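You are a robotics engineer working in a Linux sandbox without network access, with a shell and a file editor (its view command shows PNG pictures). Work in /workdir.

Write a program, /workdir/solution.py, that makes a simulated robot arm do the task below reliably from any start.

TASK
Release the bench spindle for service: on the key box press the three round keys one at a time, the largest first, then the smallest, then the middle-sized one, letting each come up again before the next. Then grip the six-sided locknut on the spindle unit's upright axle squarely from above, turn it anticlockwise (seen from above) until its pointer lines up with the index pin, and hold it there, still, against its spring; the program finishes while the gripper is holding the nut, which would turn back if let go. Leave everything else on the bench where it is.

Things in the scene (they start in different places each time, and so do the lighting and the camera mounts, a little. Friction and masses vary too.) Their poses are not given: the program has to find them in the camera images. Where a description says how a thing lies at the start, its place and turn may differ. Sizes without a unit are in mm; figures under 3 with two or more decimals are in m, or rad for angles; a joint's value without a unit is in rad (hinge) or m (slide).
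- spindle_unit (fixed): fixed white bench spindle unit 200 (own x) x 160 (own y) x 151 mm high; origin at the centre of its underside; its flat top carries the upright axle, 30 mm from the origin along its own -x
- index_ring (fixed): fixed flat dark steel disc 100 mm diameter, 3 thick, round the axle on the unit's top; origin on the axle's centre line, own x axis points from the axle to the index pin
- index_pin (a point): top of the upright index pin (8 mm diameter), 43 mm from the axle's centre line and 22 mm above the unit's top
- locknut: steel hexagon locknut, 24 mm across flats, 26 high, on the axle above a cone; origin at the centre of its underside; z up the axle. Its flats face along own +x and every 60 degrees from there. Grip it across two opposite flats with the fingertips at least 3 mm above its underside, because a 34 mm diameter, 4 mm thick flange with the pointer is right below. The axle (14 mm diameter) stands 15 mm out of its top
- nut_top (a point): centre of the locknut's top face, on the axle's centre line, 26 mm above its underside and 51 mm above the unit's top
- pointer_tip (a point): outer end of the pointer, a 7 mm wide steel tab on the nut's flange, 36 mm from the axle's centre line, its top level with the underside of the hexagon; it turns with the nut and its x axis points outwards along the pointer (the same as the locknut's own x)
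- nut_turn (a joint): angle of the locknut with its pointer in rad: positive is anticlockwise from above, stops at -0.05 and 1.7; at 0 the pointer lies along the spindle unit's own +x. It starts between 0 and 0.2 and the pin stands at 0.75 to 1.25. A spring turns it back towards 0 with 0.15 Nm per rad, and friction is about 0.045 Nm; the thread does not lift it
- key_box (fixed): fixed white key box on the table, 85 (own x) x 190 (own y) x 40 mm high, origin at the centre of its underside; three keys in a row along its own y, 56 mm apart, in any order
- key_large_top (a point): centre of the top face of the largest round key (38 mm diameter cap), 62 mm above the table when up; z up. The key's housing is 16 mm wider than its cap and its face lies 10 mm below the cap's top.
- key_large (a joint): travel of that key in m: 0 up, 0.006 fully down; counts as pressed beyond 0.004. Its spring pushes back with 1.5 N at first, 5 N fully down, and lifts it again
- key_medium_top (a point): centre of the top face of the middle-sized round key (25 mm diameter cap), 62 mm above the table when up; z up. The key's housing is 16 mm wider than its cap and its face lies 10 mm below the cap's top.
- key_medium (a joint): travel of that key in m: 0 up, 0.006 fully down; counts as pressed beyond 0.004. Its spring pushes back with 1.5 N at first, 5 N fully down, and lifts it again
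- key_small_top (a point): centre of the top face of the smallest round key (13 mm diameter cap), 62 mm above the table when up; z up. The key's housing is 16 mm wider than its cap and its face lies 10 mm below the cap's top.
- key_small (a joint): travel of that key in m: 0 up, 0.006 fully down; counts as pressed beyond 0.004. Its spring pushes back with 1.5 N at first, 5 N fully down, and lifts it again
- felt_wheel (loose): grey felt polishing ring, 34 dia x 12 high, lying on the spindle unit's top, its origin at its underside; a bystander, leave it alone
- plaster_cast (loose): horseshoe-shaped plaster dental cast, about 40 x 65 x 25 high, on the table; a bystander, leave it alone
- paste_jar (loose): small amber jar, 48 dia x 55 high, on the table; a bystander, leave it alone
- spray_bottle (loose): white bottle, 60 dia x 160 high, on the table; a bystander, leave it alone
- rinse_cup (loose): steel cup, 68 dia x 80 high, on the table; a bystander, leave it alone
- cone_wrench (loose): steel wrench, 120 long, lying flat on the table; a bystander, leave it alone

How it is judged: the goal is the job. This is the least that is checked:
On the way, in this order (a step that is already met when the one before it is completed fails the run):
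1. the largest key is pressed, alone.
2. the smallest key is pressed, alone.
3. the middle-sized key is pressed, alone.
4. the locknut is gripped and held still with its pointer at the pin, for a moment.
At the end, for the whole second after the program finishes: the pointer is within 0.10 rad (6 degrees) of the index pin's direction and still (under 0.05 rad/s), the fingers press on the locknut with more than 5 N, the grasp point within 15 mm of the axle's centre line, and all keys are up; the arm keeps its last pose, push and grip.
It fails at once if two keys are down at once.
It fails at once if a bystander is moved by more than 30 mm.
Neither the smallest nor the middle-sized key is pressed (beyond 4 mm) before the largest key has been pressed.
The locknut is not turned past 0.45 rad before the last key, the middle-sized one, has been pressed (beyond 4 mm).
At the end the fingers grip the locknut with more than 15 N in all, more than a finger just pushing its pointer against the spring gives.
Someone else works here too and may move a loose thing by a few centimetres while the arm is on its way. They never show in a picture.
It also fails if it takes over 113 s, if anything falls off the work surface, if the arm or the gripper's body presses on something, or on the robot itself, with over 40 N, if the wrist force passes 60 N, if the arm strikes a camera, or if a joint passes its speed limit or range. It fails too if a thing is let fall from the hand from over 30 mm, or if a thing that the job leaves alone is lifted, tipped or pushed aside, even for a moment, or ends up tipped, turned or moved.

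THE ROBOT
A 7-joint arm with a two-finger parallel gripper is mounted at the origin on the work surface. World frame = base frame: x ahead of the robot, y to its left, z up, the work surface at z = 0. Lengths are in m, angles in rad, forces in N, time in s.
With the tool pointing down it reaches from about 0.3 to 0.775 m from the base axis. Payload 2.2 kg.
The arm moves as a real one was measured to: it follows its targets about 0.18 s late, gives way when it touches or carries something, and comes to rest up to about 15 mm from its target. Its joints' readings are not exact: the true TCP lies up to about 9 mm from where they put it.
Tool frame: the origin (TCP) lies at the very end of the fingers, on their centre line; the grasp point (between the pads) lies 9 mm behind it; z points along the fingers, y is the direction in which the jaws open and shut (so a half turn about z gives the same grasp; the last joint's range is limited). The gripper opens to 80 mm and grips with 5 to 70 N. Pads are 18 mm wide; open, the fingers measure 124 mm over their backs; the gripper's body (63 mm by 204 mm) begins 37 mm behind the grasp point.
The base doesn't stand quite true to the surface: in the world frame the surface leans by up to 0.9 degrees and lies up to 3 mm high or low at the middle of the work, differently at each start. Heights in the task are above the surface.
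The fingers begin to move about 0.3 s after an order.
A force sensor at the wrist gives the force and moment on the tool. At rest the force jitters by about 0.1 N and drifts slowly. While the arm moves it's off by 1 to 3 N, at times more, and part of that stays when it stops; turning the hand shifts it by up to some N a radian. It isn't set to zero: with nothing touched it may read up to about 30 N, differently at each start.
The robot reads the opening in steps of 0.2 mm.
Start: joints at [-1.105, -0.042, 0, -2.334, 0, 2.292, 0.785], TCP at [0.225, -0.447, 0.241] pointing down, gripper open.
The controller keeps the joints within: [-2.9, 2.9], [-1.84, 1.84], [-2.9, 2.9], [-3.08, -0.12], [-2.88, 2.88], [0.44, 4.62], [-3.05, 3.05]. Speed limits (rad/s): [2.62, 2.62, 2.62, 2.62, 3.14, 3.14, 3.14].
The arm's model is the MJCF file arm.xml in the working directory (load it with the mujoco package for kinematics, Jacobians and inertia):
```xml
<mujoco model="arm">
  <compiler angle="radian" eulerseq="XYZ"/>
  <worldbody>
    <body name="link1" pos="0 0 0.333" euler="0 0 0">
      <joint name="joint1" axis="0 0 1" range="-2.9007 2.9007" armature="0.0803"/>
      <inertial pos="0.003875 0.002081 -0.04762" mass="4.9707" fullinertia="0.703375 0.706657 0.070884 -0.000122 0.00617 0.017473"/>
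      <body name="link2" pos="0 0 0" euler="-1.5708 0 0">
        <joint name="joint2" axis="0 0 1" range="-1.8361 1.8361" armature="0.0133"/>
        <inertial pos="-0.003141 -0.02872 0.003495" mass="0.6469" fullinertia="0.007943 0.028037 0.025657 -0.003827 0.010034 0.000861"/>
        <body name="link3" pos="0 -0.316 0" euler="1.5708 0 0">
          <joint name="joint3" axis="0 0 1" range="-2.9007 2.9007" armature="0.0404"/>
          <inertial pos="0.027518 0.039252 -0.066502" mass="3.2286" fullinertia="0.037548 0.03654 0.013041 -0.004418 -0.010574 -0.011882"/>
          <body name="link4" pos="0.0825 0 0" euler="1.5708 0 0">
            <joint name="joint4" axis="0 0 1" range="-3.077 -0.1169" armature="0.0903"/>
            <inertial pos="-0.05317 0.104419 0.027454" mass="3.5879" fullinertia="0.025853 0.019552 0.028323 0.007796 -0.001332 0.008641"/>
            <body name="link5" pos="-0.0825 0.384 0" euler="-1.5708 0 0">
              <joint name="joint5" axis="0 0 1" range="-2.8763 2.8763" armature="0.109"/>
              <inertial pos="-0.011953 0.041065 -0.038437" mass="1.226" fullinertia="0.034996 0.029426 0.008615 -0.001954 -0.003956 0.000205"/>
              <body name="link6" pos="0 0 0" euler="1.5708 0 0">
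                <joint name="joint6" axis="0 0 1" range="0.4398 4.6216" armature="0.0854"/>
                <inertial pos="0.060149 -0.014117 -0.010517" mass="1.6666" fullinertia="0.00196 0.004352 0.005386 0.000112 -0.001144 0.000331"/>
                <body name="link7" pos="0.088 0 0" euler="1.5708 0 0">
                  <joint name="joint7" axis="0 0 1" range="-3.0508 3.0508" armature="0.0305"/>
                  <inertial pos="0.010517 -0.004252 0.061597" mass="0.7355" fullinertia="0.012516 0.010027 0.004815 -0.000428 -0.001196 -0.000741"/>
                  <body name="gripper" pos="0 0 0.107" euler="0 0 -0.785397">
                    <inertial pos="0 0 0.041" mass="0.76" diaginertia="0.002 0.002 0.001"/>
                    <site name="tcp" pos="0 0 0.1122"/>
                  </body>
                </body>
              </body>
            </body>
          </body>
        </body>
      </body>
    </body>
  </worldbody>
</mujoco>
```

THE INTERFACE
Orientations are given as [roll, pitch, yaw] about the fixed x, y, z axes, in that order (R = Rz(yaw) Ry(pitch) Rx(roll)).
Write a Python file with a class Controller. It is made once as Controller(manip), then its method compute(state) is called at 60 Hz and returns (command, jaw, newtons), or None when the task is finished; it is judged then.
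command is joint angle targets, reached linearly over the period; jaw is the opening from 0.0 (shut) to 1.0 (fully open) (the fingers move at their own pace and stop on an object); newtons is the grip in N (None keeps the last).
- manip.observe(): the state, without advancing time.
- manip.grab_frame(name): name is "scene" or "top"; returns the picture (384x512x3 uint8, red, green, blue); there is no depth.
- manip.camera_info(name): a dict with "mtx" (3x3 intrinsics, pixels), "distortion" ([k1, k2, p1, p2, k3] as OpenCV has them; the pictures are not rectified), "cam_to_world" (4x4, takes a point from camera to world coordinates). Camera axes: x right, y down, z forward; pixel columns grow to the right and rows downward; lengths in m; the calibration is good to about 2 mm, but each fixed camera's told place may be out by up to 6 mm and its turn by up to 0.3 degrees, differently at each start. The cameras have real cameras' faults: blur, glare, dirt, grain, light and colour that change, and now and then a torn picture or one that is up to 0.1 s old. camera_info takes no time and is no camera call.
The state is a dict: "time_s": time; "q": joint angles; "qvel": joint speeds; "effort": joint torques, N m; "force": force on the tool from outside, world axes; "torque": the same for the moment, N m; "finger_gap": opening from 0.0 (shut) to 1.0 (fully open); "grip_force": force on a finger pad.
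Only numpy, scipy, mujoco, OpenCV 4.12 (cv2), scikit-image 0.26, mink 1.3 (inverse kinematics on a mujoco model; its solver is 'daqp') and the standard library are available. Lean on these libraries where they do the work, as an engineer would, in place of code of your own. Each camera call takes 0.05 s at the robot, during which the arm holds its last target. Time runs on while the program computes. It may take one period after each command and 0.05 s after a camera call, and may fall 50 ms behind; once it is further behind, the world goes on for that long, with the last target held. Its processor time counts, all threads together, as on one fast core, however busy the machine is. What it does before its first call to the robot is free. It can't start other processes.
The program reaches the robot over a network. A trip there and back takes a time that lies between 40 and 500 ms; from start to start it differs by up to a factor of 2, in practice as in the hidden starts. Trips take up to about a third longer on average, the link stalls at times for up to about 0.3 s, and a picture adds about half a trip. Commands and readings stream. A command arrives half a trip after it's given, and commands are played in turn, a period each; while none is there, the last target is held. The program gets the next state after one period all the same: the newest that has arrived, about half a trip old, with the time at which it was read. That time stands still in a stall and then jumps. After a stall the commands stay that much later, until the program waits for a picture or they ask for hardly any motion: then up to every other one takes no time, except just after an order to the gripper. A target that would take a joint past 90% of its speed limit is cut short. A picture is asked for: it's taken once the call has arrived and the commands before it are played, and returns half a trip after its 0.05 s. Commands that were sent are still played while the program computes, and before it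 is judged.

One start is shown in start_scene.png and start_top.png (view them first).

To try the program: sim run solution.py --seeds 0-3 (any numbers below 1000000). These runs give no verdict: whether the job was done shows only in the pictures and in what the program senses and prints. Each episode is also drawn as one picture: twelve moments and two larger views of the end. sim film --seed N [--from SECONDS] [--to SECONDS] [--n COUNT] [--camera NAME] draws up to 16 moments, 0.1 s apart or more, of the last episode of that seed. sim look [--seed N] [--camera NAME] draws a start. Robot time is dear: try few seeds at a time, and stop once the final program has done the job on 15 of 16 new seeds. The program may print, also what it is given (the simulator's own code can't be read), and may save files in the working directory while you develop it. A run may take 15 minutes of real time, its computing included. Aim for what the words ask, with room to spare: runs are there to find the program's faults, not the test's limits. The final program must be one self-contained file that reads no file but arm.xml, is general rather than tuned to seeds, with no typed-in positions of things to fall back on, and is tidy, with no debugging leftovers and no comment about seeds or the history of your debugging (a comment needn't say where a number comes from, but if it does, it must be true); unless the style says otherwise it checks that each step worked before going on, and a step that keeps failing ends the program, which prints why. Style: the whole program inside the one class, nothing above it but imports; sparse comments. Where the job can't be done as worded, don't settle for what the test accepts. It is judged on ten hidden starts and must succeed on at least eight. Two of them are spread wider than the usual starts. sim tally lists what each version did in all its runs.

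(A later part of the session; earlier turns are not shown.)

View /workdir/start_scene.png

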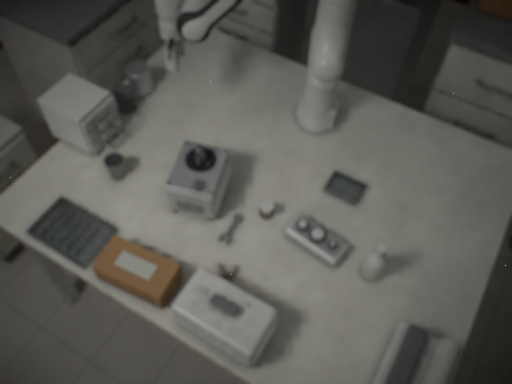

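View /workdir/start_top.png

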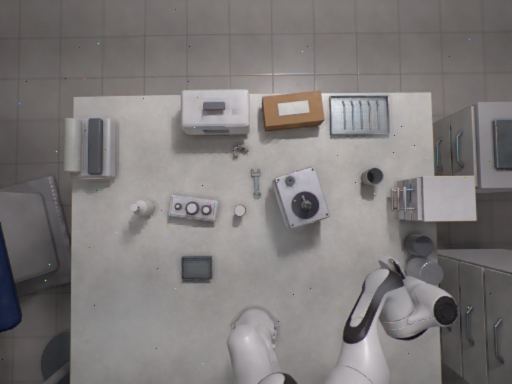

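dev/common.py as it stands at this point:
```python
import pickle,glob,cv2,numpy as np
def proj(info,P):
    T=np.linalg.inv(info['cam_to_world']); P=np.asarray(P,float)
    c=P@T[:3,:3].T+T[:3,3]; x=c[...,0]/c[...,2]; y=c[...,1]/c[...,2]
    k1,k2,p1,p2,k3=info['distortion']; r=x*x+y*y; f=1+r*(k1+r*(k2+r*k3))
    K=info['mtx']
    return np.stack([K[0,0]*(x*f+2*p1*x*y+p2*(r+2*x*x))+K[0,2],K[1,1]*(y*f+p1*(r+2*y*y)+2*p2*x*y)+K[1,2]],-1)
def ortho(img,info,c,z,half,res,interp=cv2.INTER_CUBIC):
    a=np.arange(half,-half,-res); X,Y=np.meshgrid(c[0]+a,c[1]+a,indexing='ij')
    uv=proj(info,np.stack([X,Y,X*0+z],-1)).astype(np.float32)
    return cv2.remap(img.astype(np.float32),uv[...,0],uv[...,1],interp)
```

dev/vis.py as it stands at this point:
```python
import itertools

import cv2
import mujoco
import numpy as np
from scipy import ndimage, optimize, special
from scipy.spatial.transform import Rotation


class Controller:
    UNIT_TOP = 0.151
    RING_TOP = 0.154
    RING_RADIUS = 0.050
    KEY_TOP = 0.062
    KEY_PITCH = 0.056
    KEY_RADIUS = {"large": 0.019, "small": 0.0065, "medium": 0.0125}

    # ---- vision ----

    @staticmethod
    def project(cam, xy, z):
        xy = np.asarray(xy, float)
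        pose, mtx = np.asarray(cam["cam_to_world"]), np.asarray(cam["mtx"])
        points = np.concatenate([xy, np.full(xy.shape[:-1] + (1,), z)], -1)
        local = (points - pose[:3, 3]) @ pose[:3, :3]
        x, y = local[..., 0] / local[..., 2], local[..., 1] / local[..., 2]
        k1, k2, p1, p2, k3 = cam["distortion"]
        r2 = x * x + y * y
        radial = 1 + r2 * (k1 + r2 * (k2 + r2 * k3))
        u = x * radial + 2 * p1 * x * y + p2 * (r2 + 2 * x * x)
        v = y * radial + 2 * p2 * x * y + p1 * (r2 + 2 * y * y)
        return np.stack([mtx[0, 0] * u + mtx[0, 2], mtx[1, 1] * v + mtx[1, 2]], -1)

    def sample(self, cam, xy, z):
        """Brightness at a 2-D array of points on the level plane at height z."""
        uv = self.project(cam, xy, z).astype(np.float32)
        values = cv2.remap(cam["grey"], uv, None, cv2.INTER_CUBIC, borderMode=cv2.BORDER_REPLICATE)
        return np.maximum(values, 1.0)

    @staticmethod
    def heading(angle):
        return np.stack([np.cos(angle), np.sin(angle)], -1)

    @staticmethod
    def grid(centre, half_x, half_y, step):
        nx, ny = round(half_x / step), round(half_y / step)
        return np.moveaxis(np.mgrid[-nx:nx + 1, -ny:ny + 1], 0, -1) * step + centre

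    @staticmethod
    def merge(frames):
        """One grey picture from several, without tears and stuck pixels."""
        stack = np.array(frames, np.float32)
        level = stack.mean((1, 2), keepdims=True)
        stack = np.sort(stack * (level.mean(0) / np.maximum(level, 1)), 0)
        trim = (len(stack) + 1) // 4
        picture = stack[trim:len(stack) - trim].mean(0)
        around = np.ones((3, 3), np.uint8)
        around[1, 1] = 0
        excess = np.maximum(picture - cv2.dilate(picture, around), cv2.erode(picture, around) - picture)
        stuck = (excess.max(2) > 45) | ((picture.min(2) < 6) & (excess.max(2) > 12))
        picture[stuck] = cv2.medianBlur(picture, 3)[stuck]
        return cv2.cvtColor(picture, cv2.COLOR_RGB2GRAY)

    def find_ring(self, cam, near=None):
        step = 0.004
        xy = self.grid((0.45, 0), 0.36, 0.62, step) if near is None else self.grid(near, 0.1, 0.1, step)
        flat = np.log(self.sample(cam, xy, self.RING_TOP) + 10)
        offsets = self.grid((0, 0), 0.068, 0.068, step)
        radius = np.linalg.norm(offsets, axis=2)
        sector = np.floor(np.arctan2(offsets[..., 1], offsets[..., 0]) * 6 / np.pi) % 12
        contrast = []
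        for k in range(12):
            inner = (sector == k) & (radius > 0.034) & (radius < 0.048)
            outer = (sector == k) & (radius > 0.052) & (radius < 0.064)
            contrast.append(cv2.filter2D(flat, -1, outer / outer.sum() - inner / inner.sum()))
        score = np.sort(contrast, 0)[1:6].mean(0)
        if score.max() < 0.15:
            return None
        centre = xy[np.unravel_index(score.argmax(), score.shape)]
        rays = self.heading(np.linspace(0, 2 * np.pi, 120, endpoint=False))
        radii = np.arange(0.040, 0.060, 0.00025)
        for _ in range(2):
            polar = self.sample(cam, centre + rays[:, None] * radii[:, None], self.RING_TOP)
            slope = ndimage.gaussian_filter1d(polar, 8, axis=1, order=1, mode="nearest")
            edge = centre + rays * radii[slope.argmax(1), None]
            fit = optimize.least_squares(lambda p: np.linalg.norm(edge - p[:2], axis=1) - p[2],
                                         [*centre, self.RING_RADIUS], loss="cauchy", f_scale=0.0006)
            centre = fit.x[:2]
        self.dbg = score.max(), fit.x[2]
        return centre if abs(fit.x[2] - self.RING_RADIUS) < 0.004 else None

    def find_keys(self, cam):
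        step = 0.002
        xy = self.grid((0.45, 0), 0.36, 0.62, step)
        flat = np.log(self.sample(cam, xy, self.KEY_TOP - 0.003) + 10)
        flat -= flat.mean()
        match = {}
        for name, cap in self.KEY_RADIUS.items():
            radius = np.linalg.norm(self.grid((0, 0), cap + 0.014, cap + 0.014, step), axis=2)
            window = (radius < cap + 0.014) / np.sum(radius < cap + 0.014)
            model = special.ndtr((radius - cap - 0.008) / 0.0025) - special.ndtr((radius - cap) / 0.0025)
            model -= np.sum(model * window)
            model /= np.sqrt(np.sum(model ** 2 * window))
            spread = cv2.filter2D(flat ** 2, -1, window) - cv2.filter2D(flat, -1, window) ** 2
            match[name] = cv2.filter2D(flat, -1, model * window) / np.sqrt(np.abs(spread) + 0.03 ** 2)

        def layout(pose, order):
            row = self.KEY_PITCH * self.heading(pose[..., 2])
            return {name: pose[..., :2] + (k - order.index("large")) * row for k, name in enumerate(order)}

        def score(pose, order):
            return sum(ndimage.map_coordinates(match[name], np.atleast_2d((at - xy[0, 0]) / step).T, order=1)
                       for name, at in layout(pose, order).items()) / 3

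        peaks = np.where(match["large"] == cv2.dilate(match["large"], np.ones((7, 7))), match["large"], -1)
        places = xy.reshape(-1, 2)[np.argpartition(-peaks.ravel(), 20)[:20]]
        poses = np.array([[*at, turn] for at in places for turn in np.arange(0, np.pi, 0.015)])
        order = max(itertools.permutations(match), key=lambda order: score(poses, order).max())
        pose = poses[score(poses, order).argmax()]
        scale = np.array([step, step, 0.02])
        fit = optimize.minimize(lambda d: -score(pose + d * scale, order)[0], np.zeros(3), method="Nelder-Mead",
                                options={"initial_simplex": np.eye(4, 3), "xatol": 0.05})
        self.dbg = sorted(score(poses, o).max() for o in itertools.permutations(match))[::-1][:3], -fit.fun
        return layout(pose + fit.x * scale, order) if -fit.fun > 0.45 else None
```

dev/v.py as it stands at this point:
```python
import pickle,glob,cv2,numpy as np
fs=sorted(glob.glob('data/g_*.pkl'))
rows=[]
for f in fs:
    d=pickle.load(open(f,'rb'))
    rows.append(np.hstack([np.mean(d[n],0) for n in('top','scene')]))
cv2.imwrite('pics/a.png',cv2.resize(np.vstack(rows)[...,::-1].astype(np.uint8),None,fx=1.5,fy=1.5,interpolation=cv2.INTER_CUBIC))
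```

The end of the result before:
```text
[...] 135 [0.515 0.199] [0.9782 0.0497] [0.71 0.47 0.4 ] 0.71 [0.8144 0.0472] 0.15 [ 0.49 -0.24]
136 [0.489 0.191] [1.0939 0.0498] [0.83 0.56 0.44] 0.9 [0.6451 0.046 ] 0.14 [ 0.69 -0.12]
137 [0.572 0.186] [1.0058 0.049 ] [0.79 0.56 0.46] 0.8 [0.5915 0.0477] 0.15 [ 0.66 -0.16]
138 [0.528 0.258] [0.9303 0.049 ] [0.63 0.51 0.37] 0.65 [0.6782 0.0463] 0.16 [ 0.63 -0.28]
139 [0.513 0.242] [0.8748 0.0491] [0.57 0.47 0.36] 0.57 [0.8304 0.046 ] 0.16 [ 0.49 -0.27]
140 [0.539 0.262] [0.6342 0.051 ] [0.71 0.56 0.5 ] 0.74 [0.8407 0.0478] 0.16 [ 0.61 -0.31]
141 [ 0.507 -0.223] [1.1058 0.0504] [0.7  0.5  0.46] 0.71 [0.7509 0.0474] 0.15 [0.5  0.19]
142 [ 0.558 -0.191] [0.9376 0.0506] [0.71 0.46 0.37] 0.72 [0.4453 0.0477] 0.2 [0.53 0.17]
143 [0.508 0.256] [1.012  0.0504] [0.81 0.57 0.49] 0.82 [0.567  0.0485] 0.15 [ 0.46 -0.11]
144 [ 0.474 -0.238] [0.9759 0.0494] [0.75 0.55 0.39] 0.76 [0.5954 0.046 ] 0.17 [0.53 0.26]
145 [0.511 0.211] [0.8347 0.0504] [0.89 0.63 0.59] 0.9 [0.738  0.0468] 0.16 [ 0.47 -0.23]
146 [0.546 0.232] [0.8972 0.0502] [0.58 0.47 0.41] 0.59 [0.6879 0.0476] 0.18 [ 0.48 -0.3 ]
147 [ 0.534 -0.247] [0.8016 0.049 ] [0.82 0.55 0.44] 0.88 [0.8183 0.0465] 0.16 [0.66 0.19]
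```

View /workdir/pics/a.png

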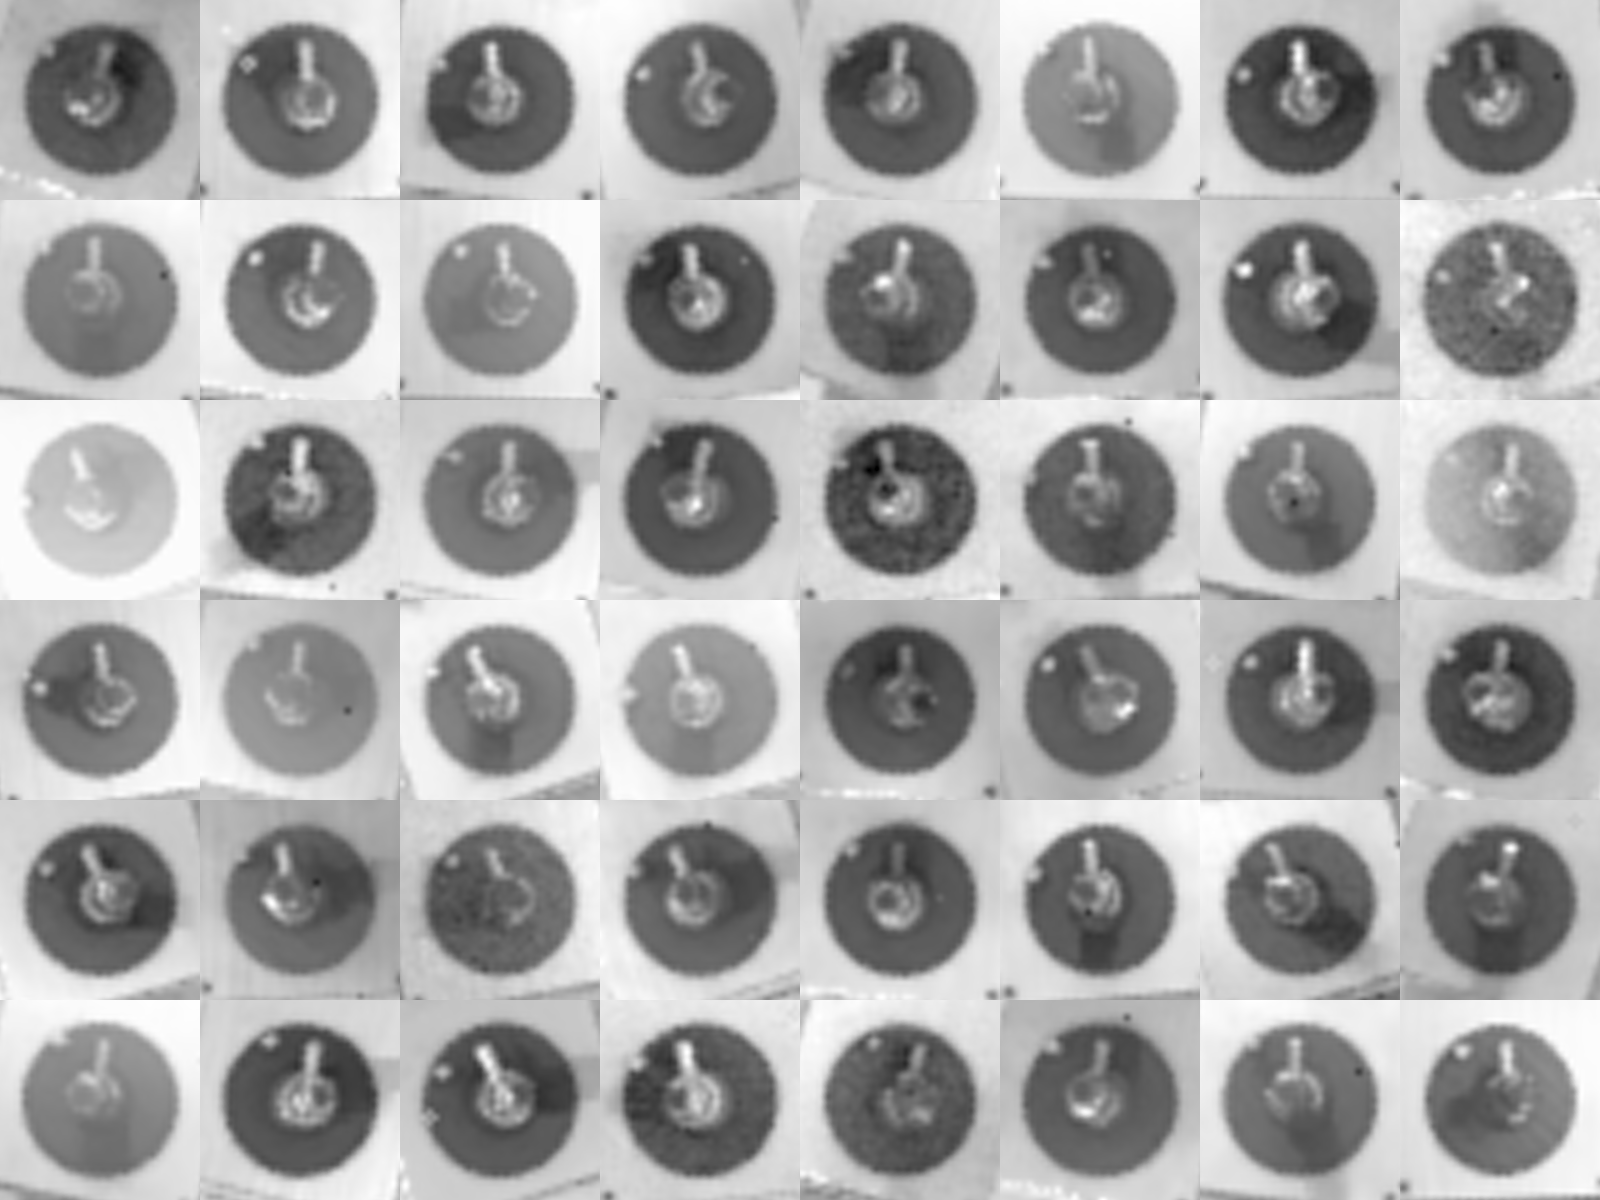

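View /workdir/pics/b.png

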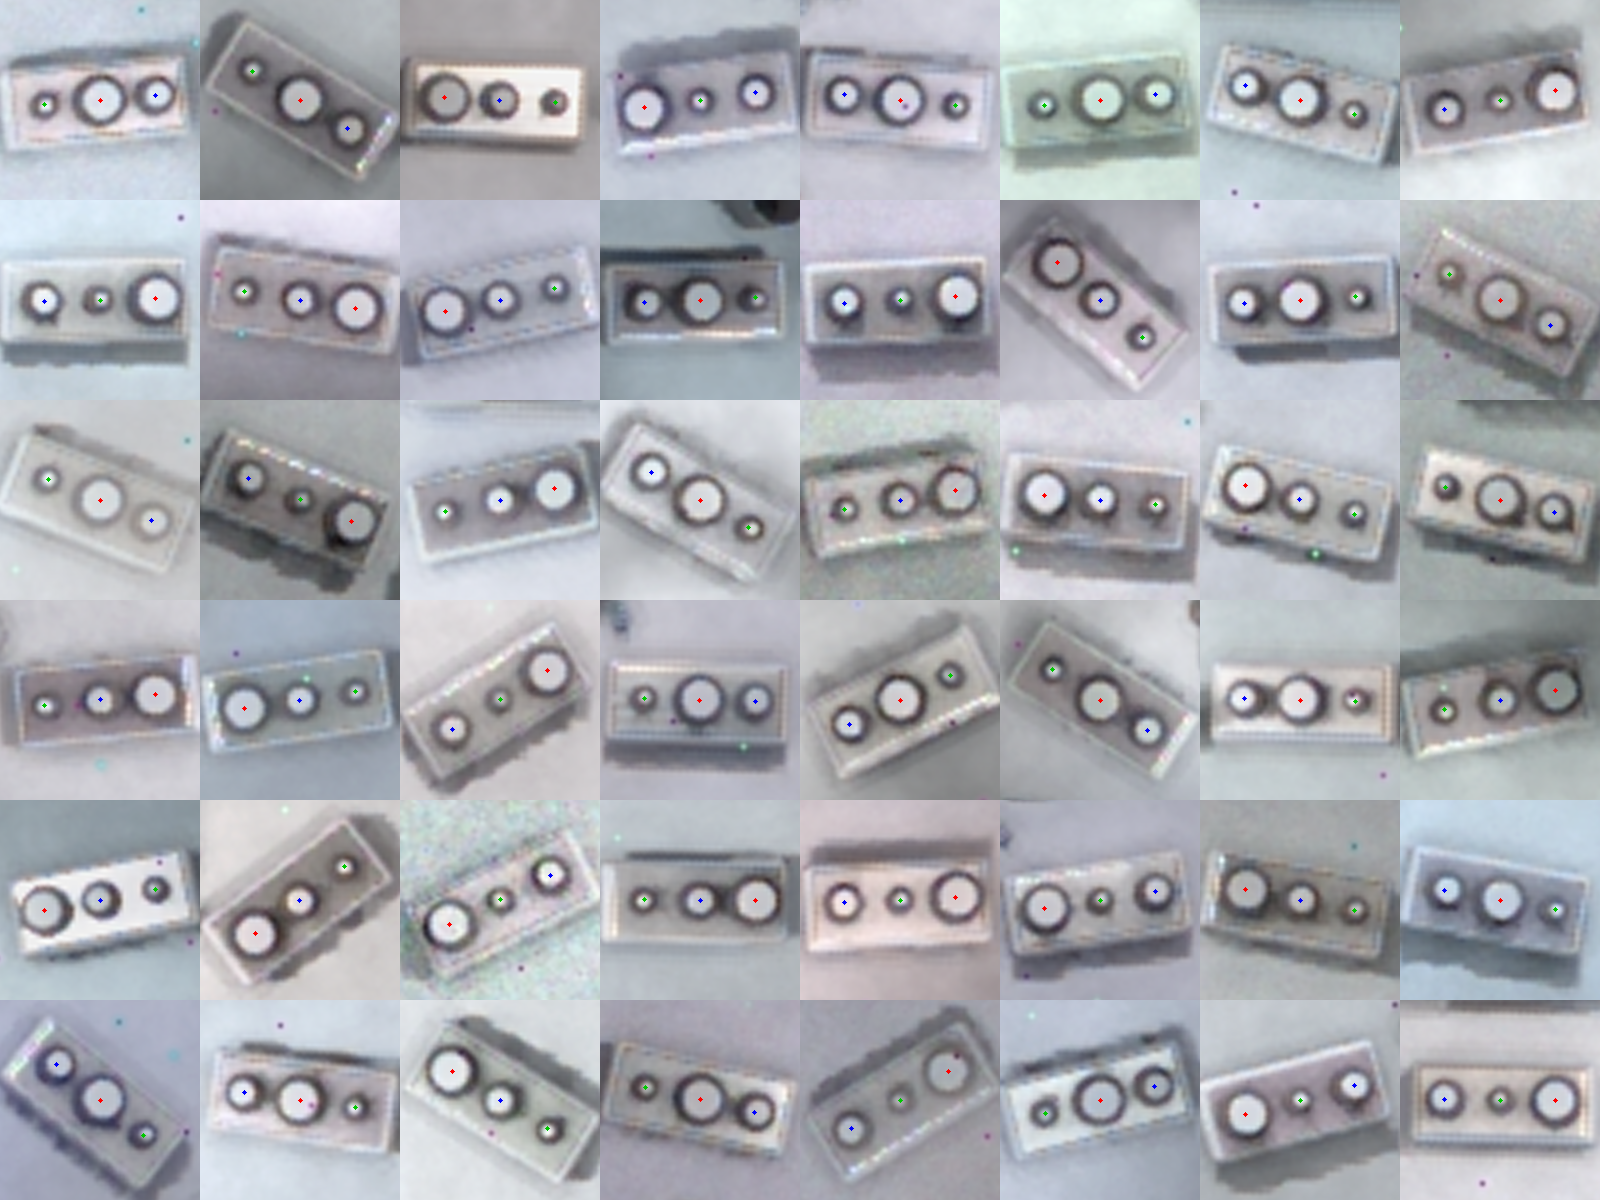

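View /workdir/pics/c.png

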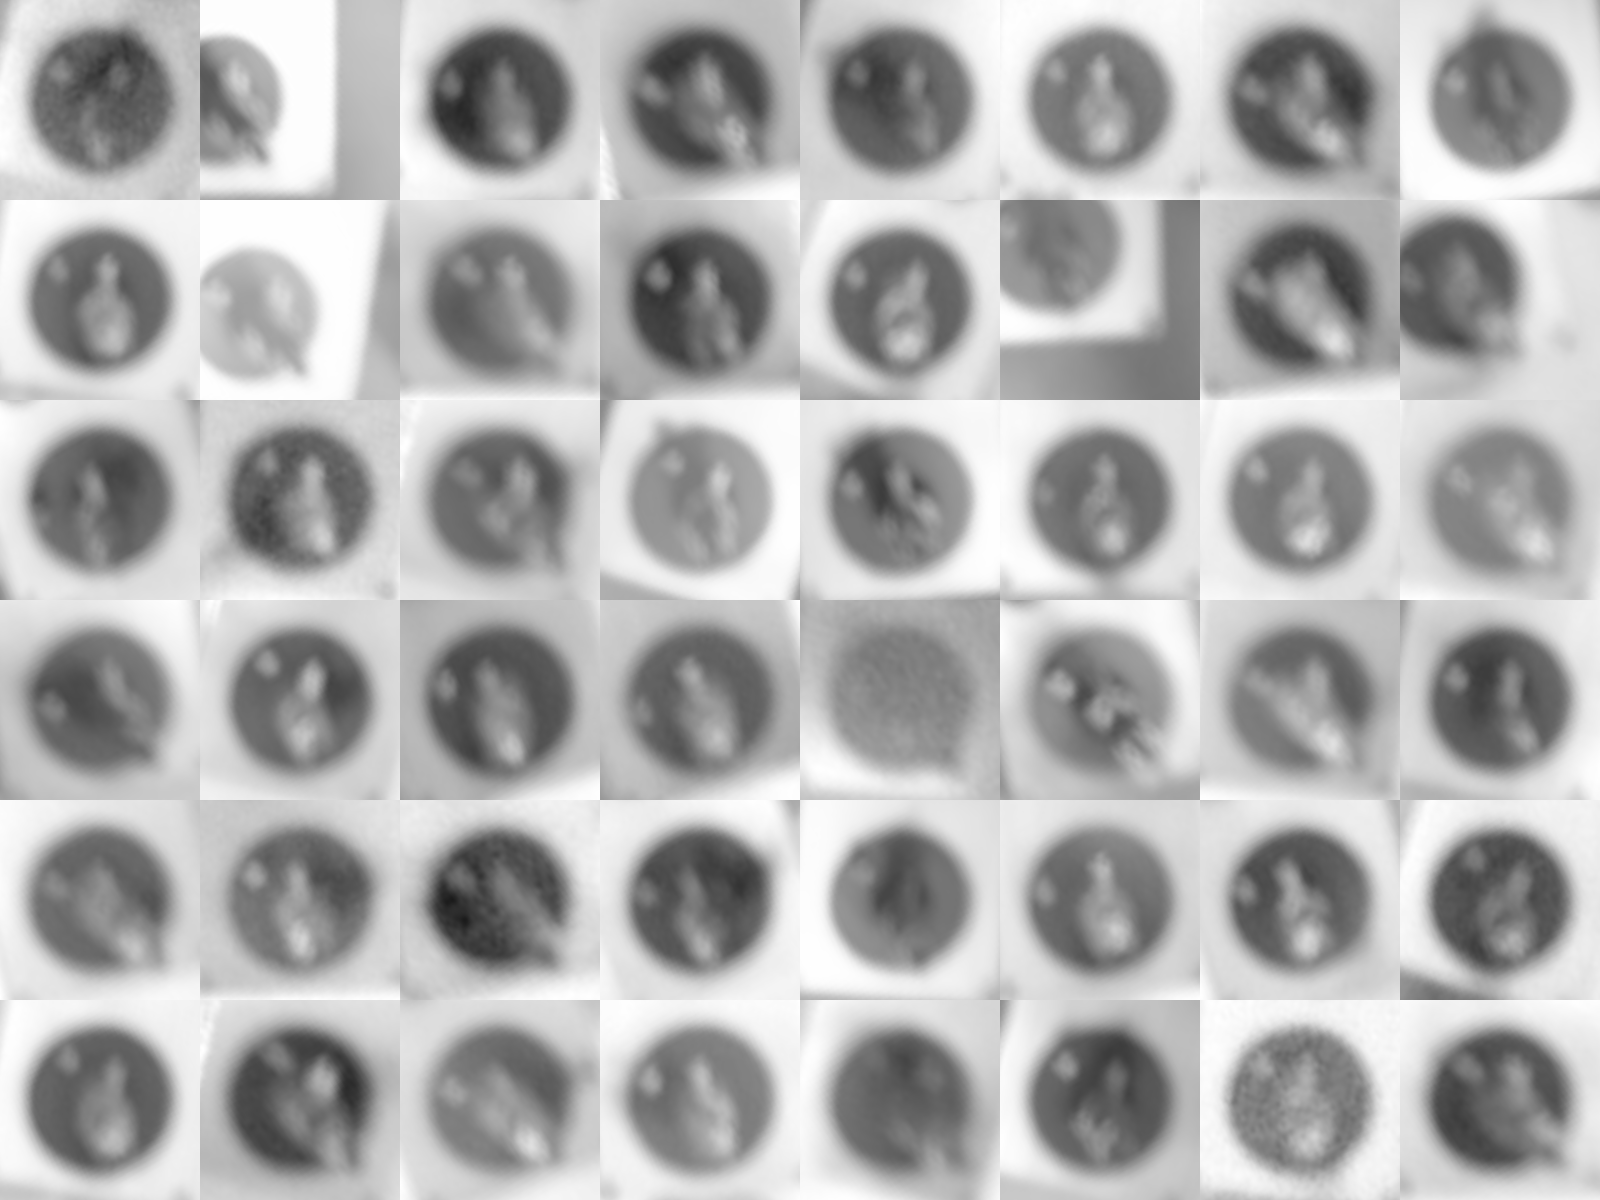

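```bash
cd /workdir; python3 - <<'E'
import cv2,numpy as np
for c in('top','scene'):
  ims=np.array([cv2.imread(f'looks/{c}_{s}.png') for s in range(100,148)])
  d=np.median([i.astype(float)-cv2.medianBlur(i,5) for i in ims],0)
  m=np.abs(d).max(2); pk=np.argwhere((m>20)&(m==cv2.dilate(m,np.ones((5,5)))))
  print(c,len(pk))
  for y,x in [p for p in pk if 130<p[0]<260 and 140<p[1]<370][:9]:
    print(y,x,ims[3][y,x],ims[3][y,x+3],d[y,x],d[y,x+1],d[y+1,x],d[y+1,x+1],d[y,x+2])
E
```

```text
top 57
155 337 [110 141 145] [124 131 138] [-54. -37. -37.] [-15.  -3.  -3.] [-14.  -3.  -3.] [-7.  1.  1.] [-2.  1.  1.]
182 277 [128 116 152] [195 204 211] [-52.5 -64.  -46.5] [ -5. -13.  -1.] [ -4.5 -12.   -1. ] [ 3. -2.  5.] [2. 0. 2.]
182 355 [77 67 84] [138 142 145] [-58.  -68.  -58.5] [ -4. -11.  -4.] [ -4.  -11.5  -4. ] [ 4. -1.  4.] [1.5 0.  1.5]
185 202 [ 96  75 107] [155 150 167] [-54. -63. -54.] [ -3. -10.  -3.] [-2.  -9.  -2.5] [4. 0. 4.] [1. 0. 1.]
188 295 [198 240 225] [146 152 154] [23.  37.5 30.5] [1.5 9.5 5. ] [ 1.  10.   4.5] [-4.  1. -2.] [-1.  0. -1.]
205 210 [143 114 158] [178 181 195] [-32.  -50.  -31.5] [ 0. -9.  0.] [ 0. -9.  0.] [ 5. -1.  4.] [ 1. -1.  1.]
210 161 [151 125 165] [201 208 221] [-41. -60. -42.] [  0. -12.  -1.] [  0. -12.  -1.] [ 5. -2.  5.] [2. 0. 2.]
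225 167 [165 214 225] [195 203 217] [-20.5   3.    2. ] [-15.    0.   -0.5] [-15.   0.   0.] [-10.   0.   0.] [-3.  0.  0.]
scene 12
```

```bash
cd /workdir; python3 - <<'E'
s=open('dev/vis.py').read()
a=s.index("        picture = stack[trim"); b=s.index("    def find_ring")
s=s[:a]+"        return cv2.cvtColor(stack[trim:len(stack) - trim].mean(0), cv2.COLOR_RGB2GRAY)\n\n"+s[b:]
s=s.replace("without tears and stuck pixels","with less grain and no tears")
s=s.replace("""special.ndtr((radius - cap - 0.008) / 0.0025) - special.ndtr((radius - cap) / 0.0025)
            model -= np.sum(model * window)
""","""-np.exp(-0.5 * ((radius - cap - 0.0033) / 0.0025) ** 2)
            for side in (radius < cap + 0.0033, radius >= cap + 0.0033):
                model[side] -= np.average(model[side], weights=window[side])
""").replace("cap + 0.014","cap + 0.012")
s=s.replace("abs(fit.x[2] - self.RING_RADIUS) < 0.004","-0.008 < fit.x[2] - self.RING_RADIUS < 0.003")
s+='''
    def find_pointer(self, cam, centre):
        angles = np.arange(-np.pi, np.pi, 0.01)
        along = centre + self.heading(angles)[:, None] * np.linspace(0.021, 0.034, 8)[:, None]
        across = self.heading(angles + np.pi / 2)[:, None]
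        strip = {mm: self.sample(cam, along + across * mm / 1000, self.UNIT_TOP + 0.025) for mm in (-8, -2, 0, 2, 8)}
        middle = (strip[-2] + strip[0] + strip[2]) / 3
        ridge = (middle - np.maximum(strip[-8], strip[8])).mean(1)
        weight = np.maximum(ridge - ridge.max() / 2, 0) * (np.cos(angles - angles[ridge.argmax()]) > 0.97)
        self.dbg = ridge.max(), ridge[np.cos(angles - angles[ridge.argmax()]) < 0.95].max()
        return np.angle(weight @ np.exp(1j * angles)) if ridge.max() > 4 else None

    def pin_evidence(self, cam, centre, angles):
        """How far a pin at each angle stands out of the ring's brightness, in noise levels."""
        turns = np.arange(angles[0] - 0.9, angles[-1] + 0.9, 0.025)
        radii = np.arange(0.022, 0.057, 0.001)
        xy = centre + self.heading(turns)[:, None] * radii[:, None]
        polar = np.log(self.sample(cam, xy, self.RING_TOP) + 10)
        bumps = polar - ndimage.median_filter(polar, (33, 1), mode="nearest")
        noise = 1.5 * np.median(np.abs(bumps[turns > angles[0]]), 0) + 0.01
        eye = np.asarray(cam["cam_to_world"])[:3, 3]
        stretch = (eye[2] - self.RING_TOP) / (eye[2] - self.UNIT_TOP - np.array([0.010, 0.016, 0.022, 0.022]))
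        evidence = []
        for pin in centre + 0.043 * self.heading(angles):
            seen = eye[:2] + (pin - eye[:2]) * stretch[:, None]
            shape = np.exp(-0.5 * np.sum((xy[:, :, None] - seen) ** 2, 3) / 0.003 ** 2).sum(2) * radii
            evidence.append(np.sum(shape * bumps / noise) / np.sum(shape))
        return np.array(evidence)
'''
open('dev/vis.py','w').write(s)
E
cat > dev/t2.py <<'E'
from common import *
from vis import Controller
import time
import matplotlib; matplotlib.use('Agg')
E
cat > dev/t2.py <<'E'
from common import *
from vis import Controller
import time,sys
C=Controller()
info=pickle.load(open(sorted(glob.glob('data/g_*.pkl'))[0],'rb'))['info']
A=[];D=[]
for s in range(100,148):
    cam,cam2=[dict(info[n],grey=C.merge([cv2.imread(f'looks/{n}_{s}.png')[...,::-1]])) for n in('top','scene')]
    r=C.find_ring(cam); k=C.find_keys(cam); d2=C.dbg; r2=C.find_ring(cam2,r)
    p=C.find_pointer(cam,r); dp=C.dbg; an=p+np.arange(.48,1.33,.01); t=time.process_time()
    e1=C.pin_evidence(cam,r,an); e2=C.pin_evidence(cam2,r2,an) if r2 is not None else e1*0;t=time.process_time()-t
    a1,a2=an[e1.argmax()],an[e2.argmax()]; D.append((r[1]>0,a2-a1))
    print(s,np.round(d2[0],2),'ptr %.2f'%p,np.round(dp,0),'pin %.2f d %.2f  ev %.1f %.1f'%(a1-p,a2-a1,e1.max(),e2.max()),r[1]>0,round(t,2))
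    o=ortho(cam['grey'],cam,r,.174,.065,.00065)[:200,:200]; o=cv2.cvtColor((255*(o/o.max()).clip(0)**.7).astype(np.uint8),cv2.COLOR_GRAY2BGR)
    for a,R,c in((p,.034,(0,200,0)),(a1,.043,(0,0,255))): cv2.circle(o,tuple(int(round(v)) for v in (100-C.heading(a)*R/.00065)[::-1]),1,c,-1)
    A.append(o)
D=np.array(D)
for b in(0,1): print(D[D[:,0]==b,1].mean(),D[D[:,0]==b,1].std())
cv2.imwrite(f'pics/a.png',np.vstack([np.hstack(A[i:i+8]) for i in range(0,48,8)]).astype(np.uint8))
E
python3 dev/t2.py
```

View /workdir/pics/a.png

```text
100 [0.76 0.51 0.47] ptr -0.26 [40.  2.] pin 1.04 d 0.04  ev 3.9 2.1 True 0.09
101 [0.53 0.39 0.38] ptr 0.01 [81.  1.] pin 0.99 d 0.04  ev 20.5 5.4 False 0.08
102 [0.61 0.48 0.34] ptr 0.04 [85.  0.] pin 0.96 d 0.03  ev 5.1 3.5 True 0.09
103 [0.68 0.44 0.35] ptr 0.24 [68.  2.] pin 0.96 d 0.00  ev 16.9 12.5 False 0.09
104 [0.76 0.53 0.51] ptr -0.15 [55.  1.] pin 0.98 d -0.01  ev 2.7 1.3 True 0.09
105 [0.55 0.38 0.36] ptr 0.09 [62.  1.] pin 0.73 d 0.01  ev 0.5 7.7 True 0.1
106 [0.69 0.49 0.41] ptr 0.23 [92.  5.] pin 0.98 d -0.02  ev 10.9 7.0 False 0.09
107 [0.62 0.37 0.32] ptr 0.18 [47.  2.] pin 0.75 d 0.07  ev 7.4 6.1 True 0.1
108 [0.53 0.34 0.32] ptr -0.01 [49.  0.] pin 0.80 d -0.01  ev 3.2 8.3 True 0.08
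109 [0.64 0.53 0.31] ptr -0.22 [88.  1.] pin 1.10 d 0.14  ev 10.7 1.8 False 0.08
110 [0.7  0.45 0.33] ptr 0.07 [74.  0.] pin 0.67 d 0.06  ev 13.2 9.9 False 0.09
111 [0.46 0.44 0.29] ptr 0.09 [60.  2.] pin 0.80 d -0.04  ev 6.0 3.7 True 0.08
112 [0.5  0.34 0.33] ptr -0.22 [66.  2.] pin 1.10 d -0.02  ev 3.5 6.3 True 0.1
113 [0.77 0.52 0.35] ptr 0.16 [32.  1.] pin 0.80 d 0.11  ev 6.6 3.0 True 0.08
114 [0.53 0.39 0.39] ptr 0.14 [62.  1.] pin 0.99 d 0.03  ev 18.3 7.8 False 0.1
115 [0.63 0.44 0.44] ptr 0.23 [43.  3.] pin 0.99 d 0.00  ev 4.2 2.7 False 0.08
116 [0.63 0.46 0.37] ptr 0.38 [52. -0.] pin 1.23 d 0.04  ev 2.1 1.3 True 0.08
117 [0.5  0.35 0.33] ptr -0.10 [78.  4.] pin 0.72 d -0.01  ev 6.0 4.1 True 0.08
118 [0.44 0.32 0.3 ] ptr 0.02 [72.  0.] pin 0.86 d -0.01  ev 13.4 4.2 False 0.09
119 [0.68 0.5  0.46] ptr -0.22 [72.  3.] pin 0.84 d -0.06  ev 3.7 2.9 True 0.08
120 [0.75 0.52 0.35] ptr 0.20 [49.  4.] pin 0.81 d 0.09  ev 3.9 4.4 True 0.08
121 [0.54 0.39 0.27] ptr 0.07 [48.  1.] pin 1.17 d -0.01  ev 1.8 3.8 True 0.08
122 [0.68 0.44 0.36] ptr -0.05 [47.  0.] pin 0.90 d -0.02  ev 4.1 10.0 True 0.08
123 [0.69 0.47 0.43] ptr -0.14 [36.  1.] pin 1.06 d 0.05  ev 4.3 5.9 False 0.08
124 [0.43 0.38 0.37] ptr 0.14 [75.  2.] pin 1.26 d 0.07  ev 11.7 7.1 False 0.08
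125 [0.62 0.44 0.31] ptr -0.09 [44. -1.] pin 0.77 d -0.06  ev 4.5 11.1 True 0.08
126 [0.68 0.46 0.37] ptr 0.41 [89. -0.] pin 0.74 d -0.06  ev 6.1 11.7 True 0.08
127 [0.69 0.5  0.42] ptr 0.30 [42.  1.] pin 1.17 d 0.05  ev 4.6 4.2 True 0.08
128 [0.77 0.57 0.47] ptr 0.01 [43.  1.] pin 1.08 d 0.06  ev 5.0 0.5 False 0.08
129 [0.63 0.46 0.41] ptr 0.42 [32.  3.] pin 0.61 d 0.08  ev 20.4 6.2 False 0.08
130 [0.61 0.45 0.41] ptr 0.04 [124.   4.] pin 0.93 d 0.09  ev 9.9 7.7 False 0.08
131 [0.65 0.38 0.33] ptr -0.16 [38.  3.] pin 0.98 d 0.11  ev 5.9 8.0 True 0.07
132 [0.76 0.48 0.37] ptr 0.42 [71.  1.] pin 0.68 d 0.03  ev 12.6 5.3 False 0.08
133 [0.53 0.36 0.29] ptr 0.29 [65.  3.] pin 0.63 d 0.01  ev 3.9 5.0 True 0.09
134 [0.71 0.49 0.34] ptr 0.31 [55.  3.] pin 0.62 d 0.02  ev 3.0 3.8 False 0.08
135 [0.63 0.4  0.39] ptr 0.42 [78.  2.] pin 0.72 d 0.10  ev 4.5 4.1 True 0.09
136 [0.79 0.53 0.36] ptr -0.06 [33.  3.] pin 0.79 d 0.11  ev 6.8 1.8 True 0.08
137 [0.71 0.51 0.4 ] ptr 0.11 [79.  0.] pin 1.09 d 0.00  ev 5.0 6.2 True 0.09
138 [0.55 0.42 0.33] ptr 0.38 [56.  1.] pin 0.78 d 0.02  ev 2.0 5.2 True 0.09
139 [0.5  0.38 0.33] ptr -0.32 [63.  1.] pin 0.79 d 0.00  ev 4.4 3.5 True 0.09
140 [0.6  0.44 0.42] ptr -0.21 [43. -1.] pin 0.75 d 0.03  ev 7.2 7.4 True 0.09
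141 [0.61 0.44 0.37] ptr -0.10 [87.  4.] pin 0.64 d -0.01  ev 13.9 6.0 False 0.08
142 [0.61 0.39 0.31] ptr 0.48 [114.   1.] pin 0.68 d 0.05  ev 16.0 5.2 False 0.09
143 [0.73 0.51 0.43] ptr 0.17 [89.  6.] pin 0.85 d -0.04  ev 4.7 2.6 True 0.08
144 [0.64 0.46 0.33] ptr -0.23 [37.  2.] pin 0.72 d 0.13  ev 4.9 1.4 False 0.07
145 [0.83 0.57 0.56] ptr -0.14 [42.  1.] pin 0.83 d -0.02  ev 9.8 11.0 True 0.08
146 [0.49 0.38 0.31] ptr -0.02 [62.  2.] pin 0.68 d 0.03  ev 3.6 2.6 True 0.08
147 [0.74 0.51 0.37] ptr 0.04 [97.  1.] pin 0.71 d 0.04  ev 10.0 5.5 False 0.08
0.0447368421052632 0.04357309902277731
0.016896551724137943 0.051064762685333207
```

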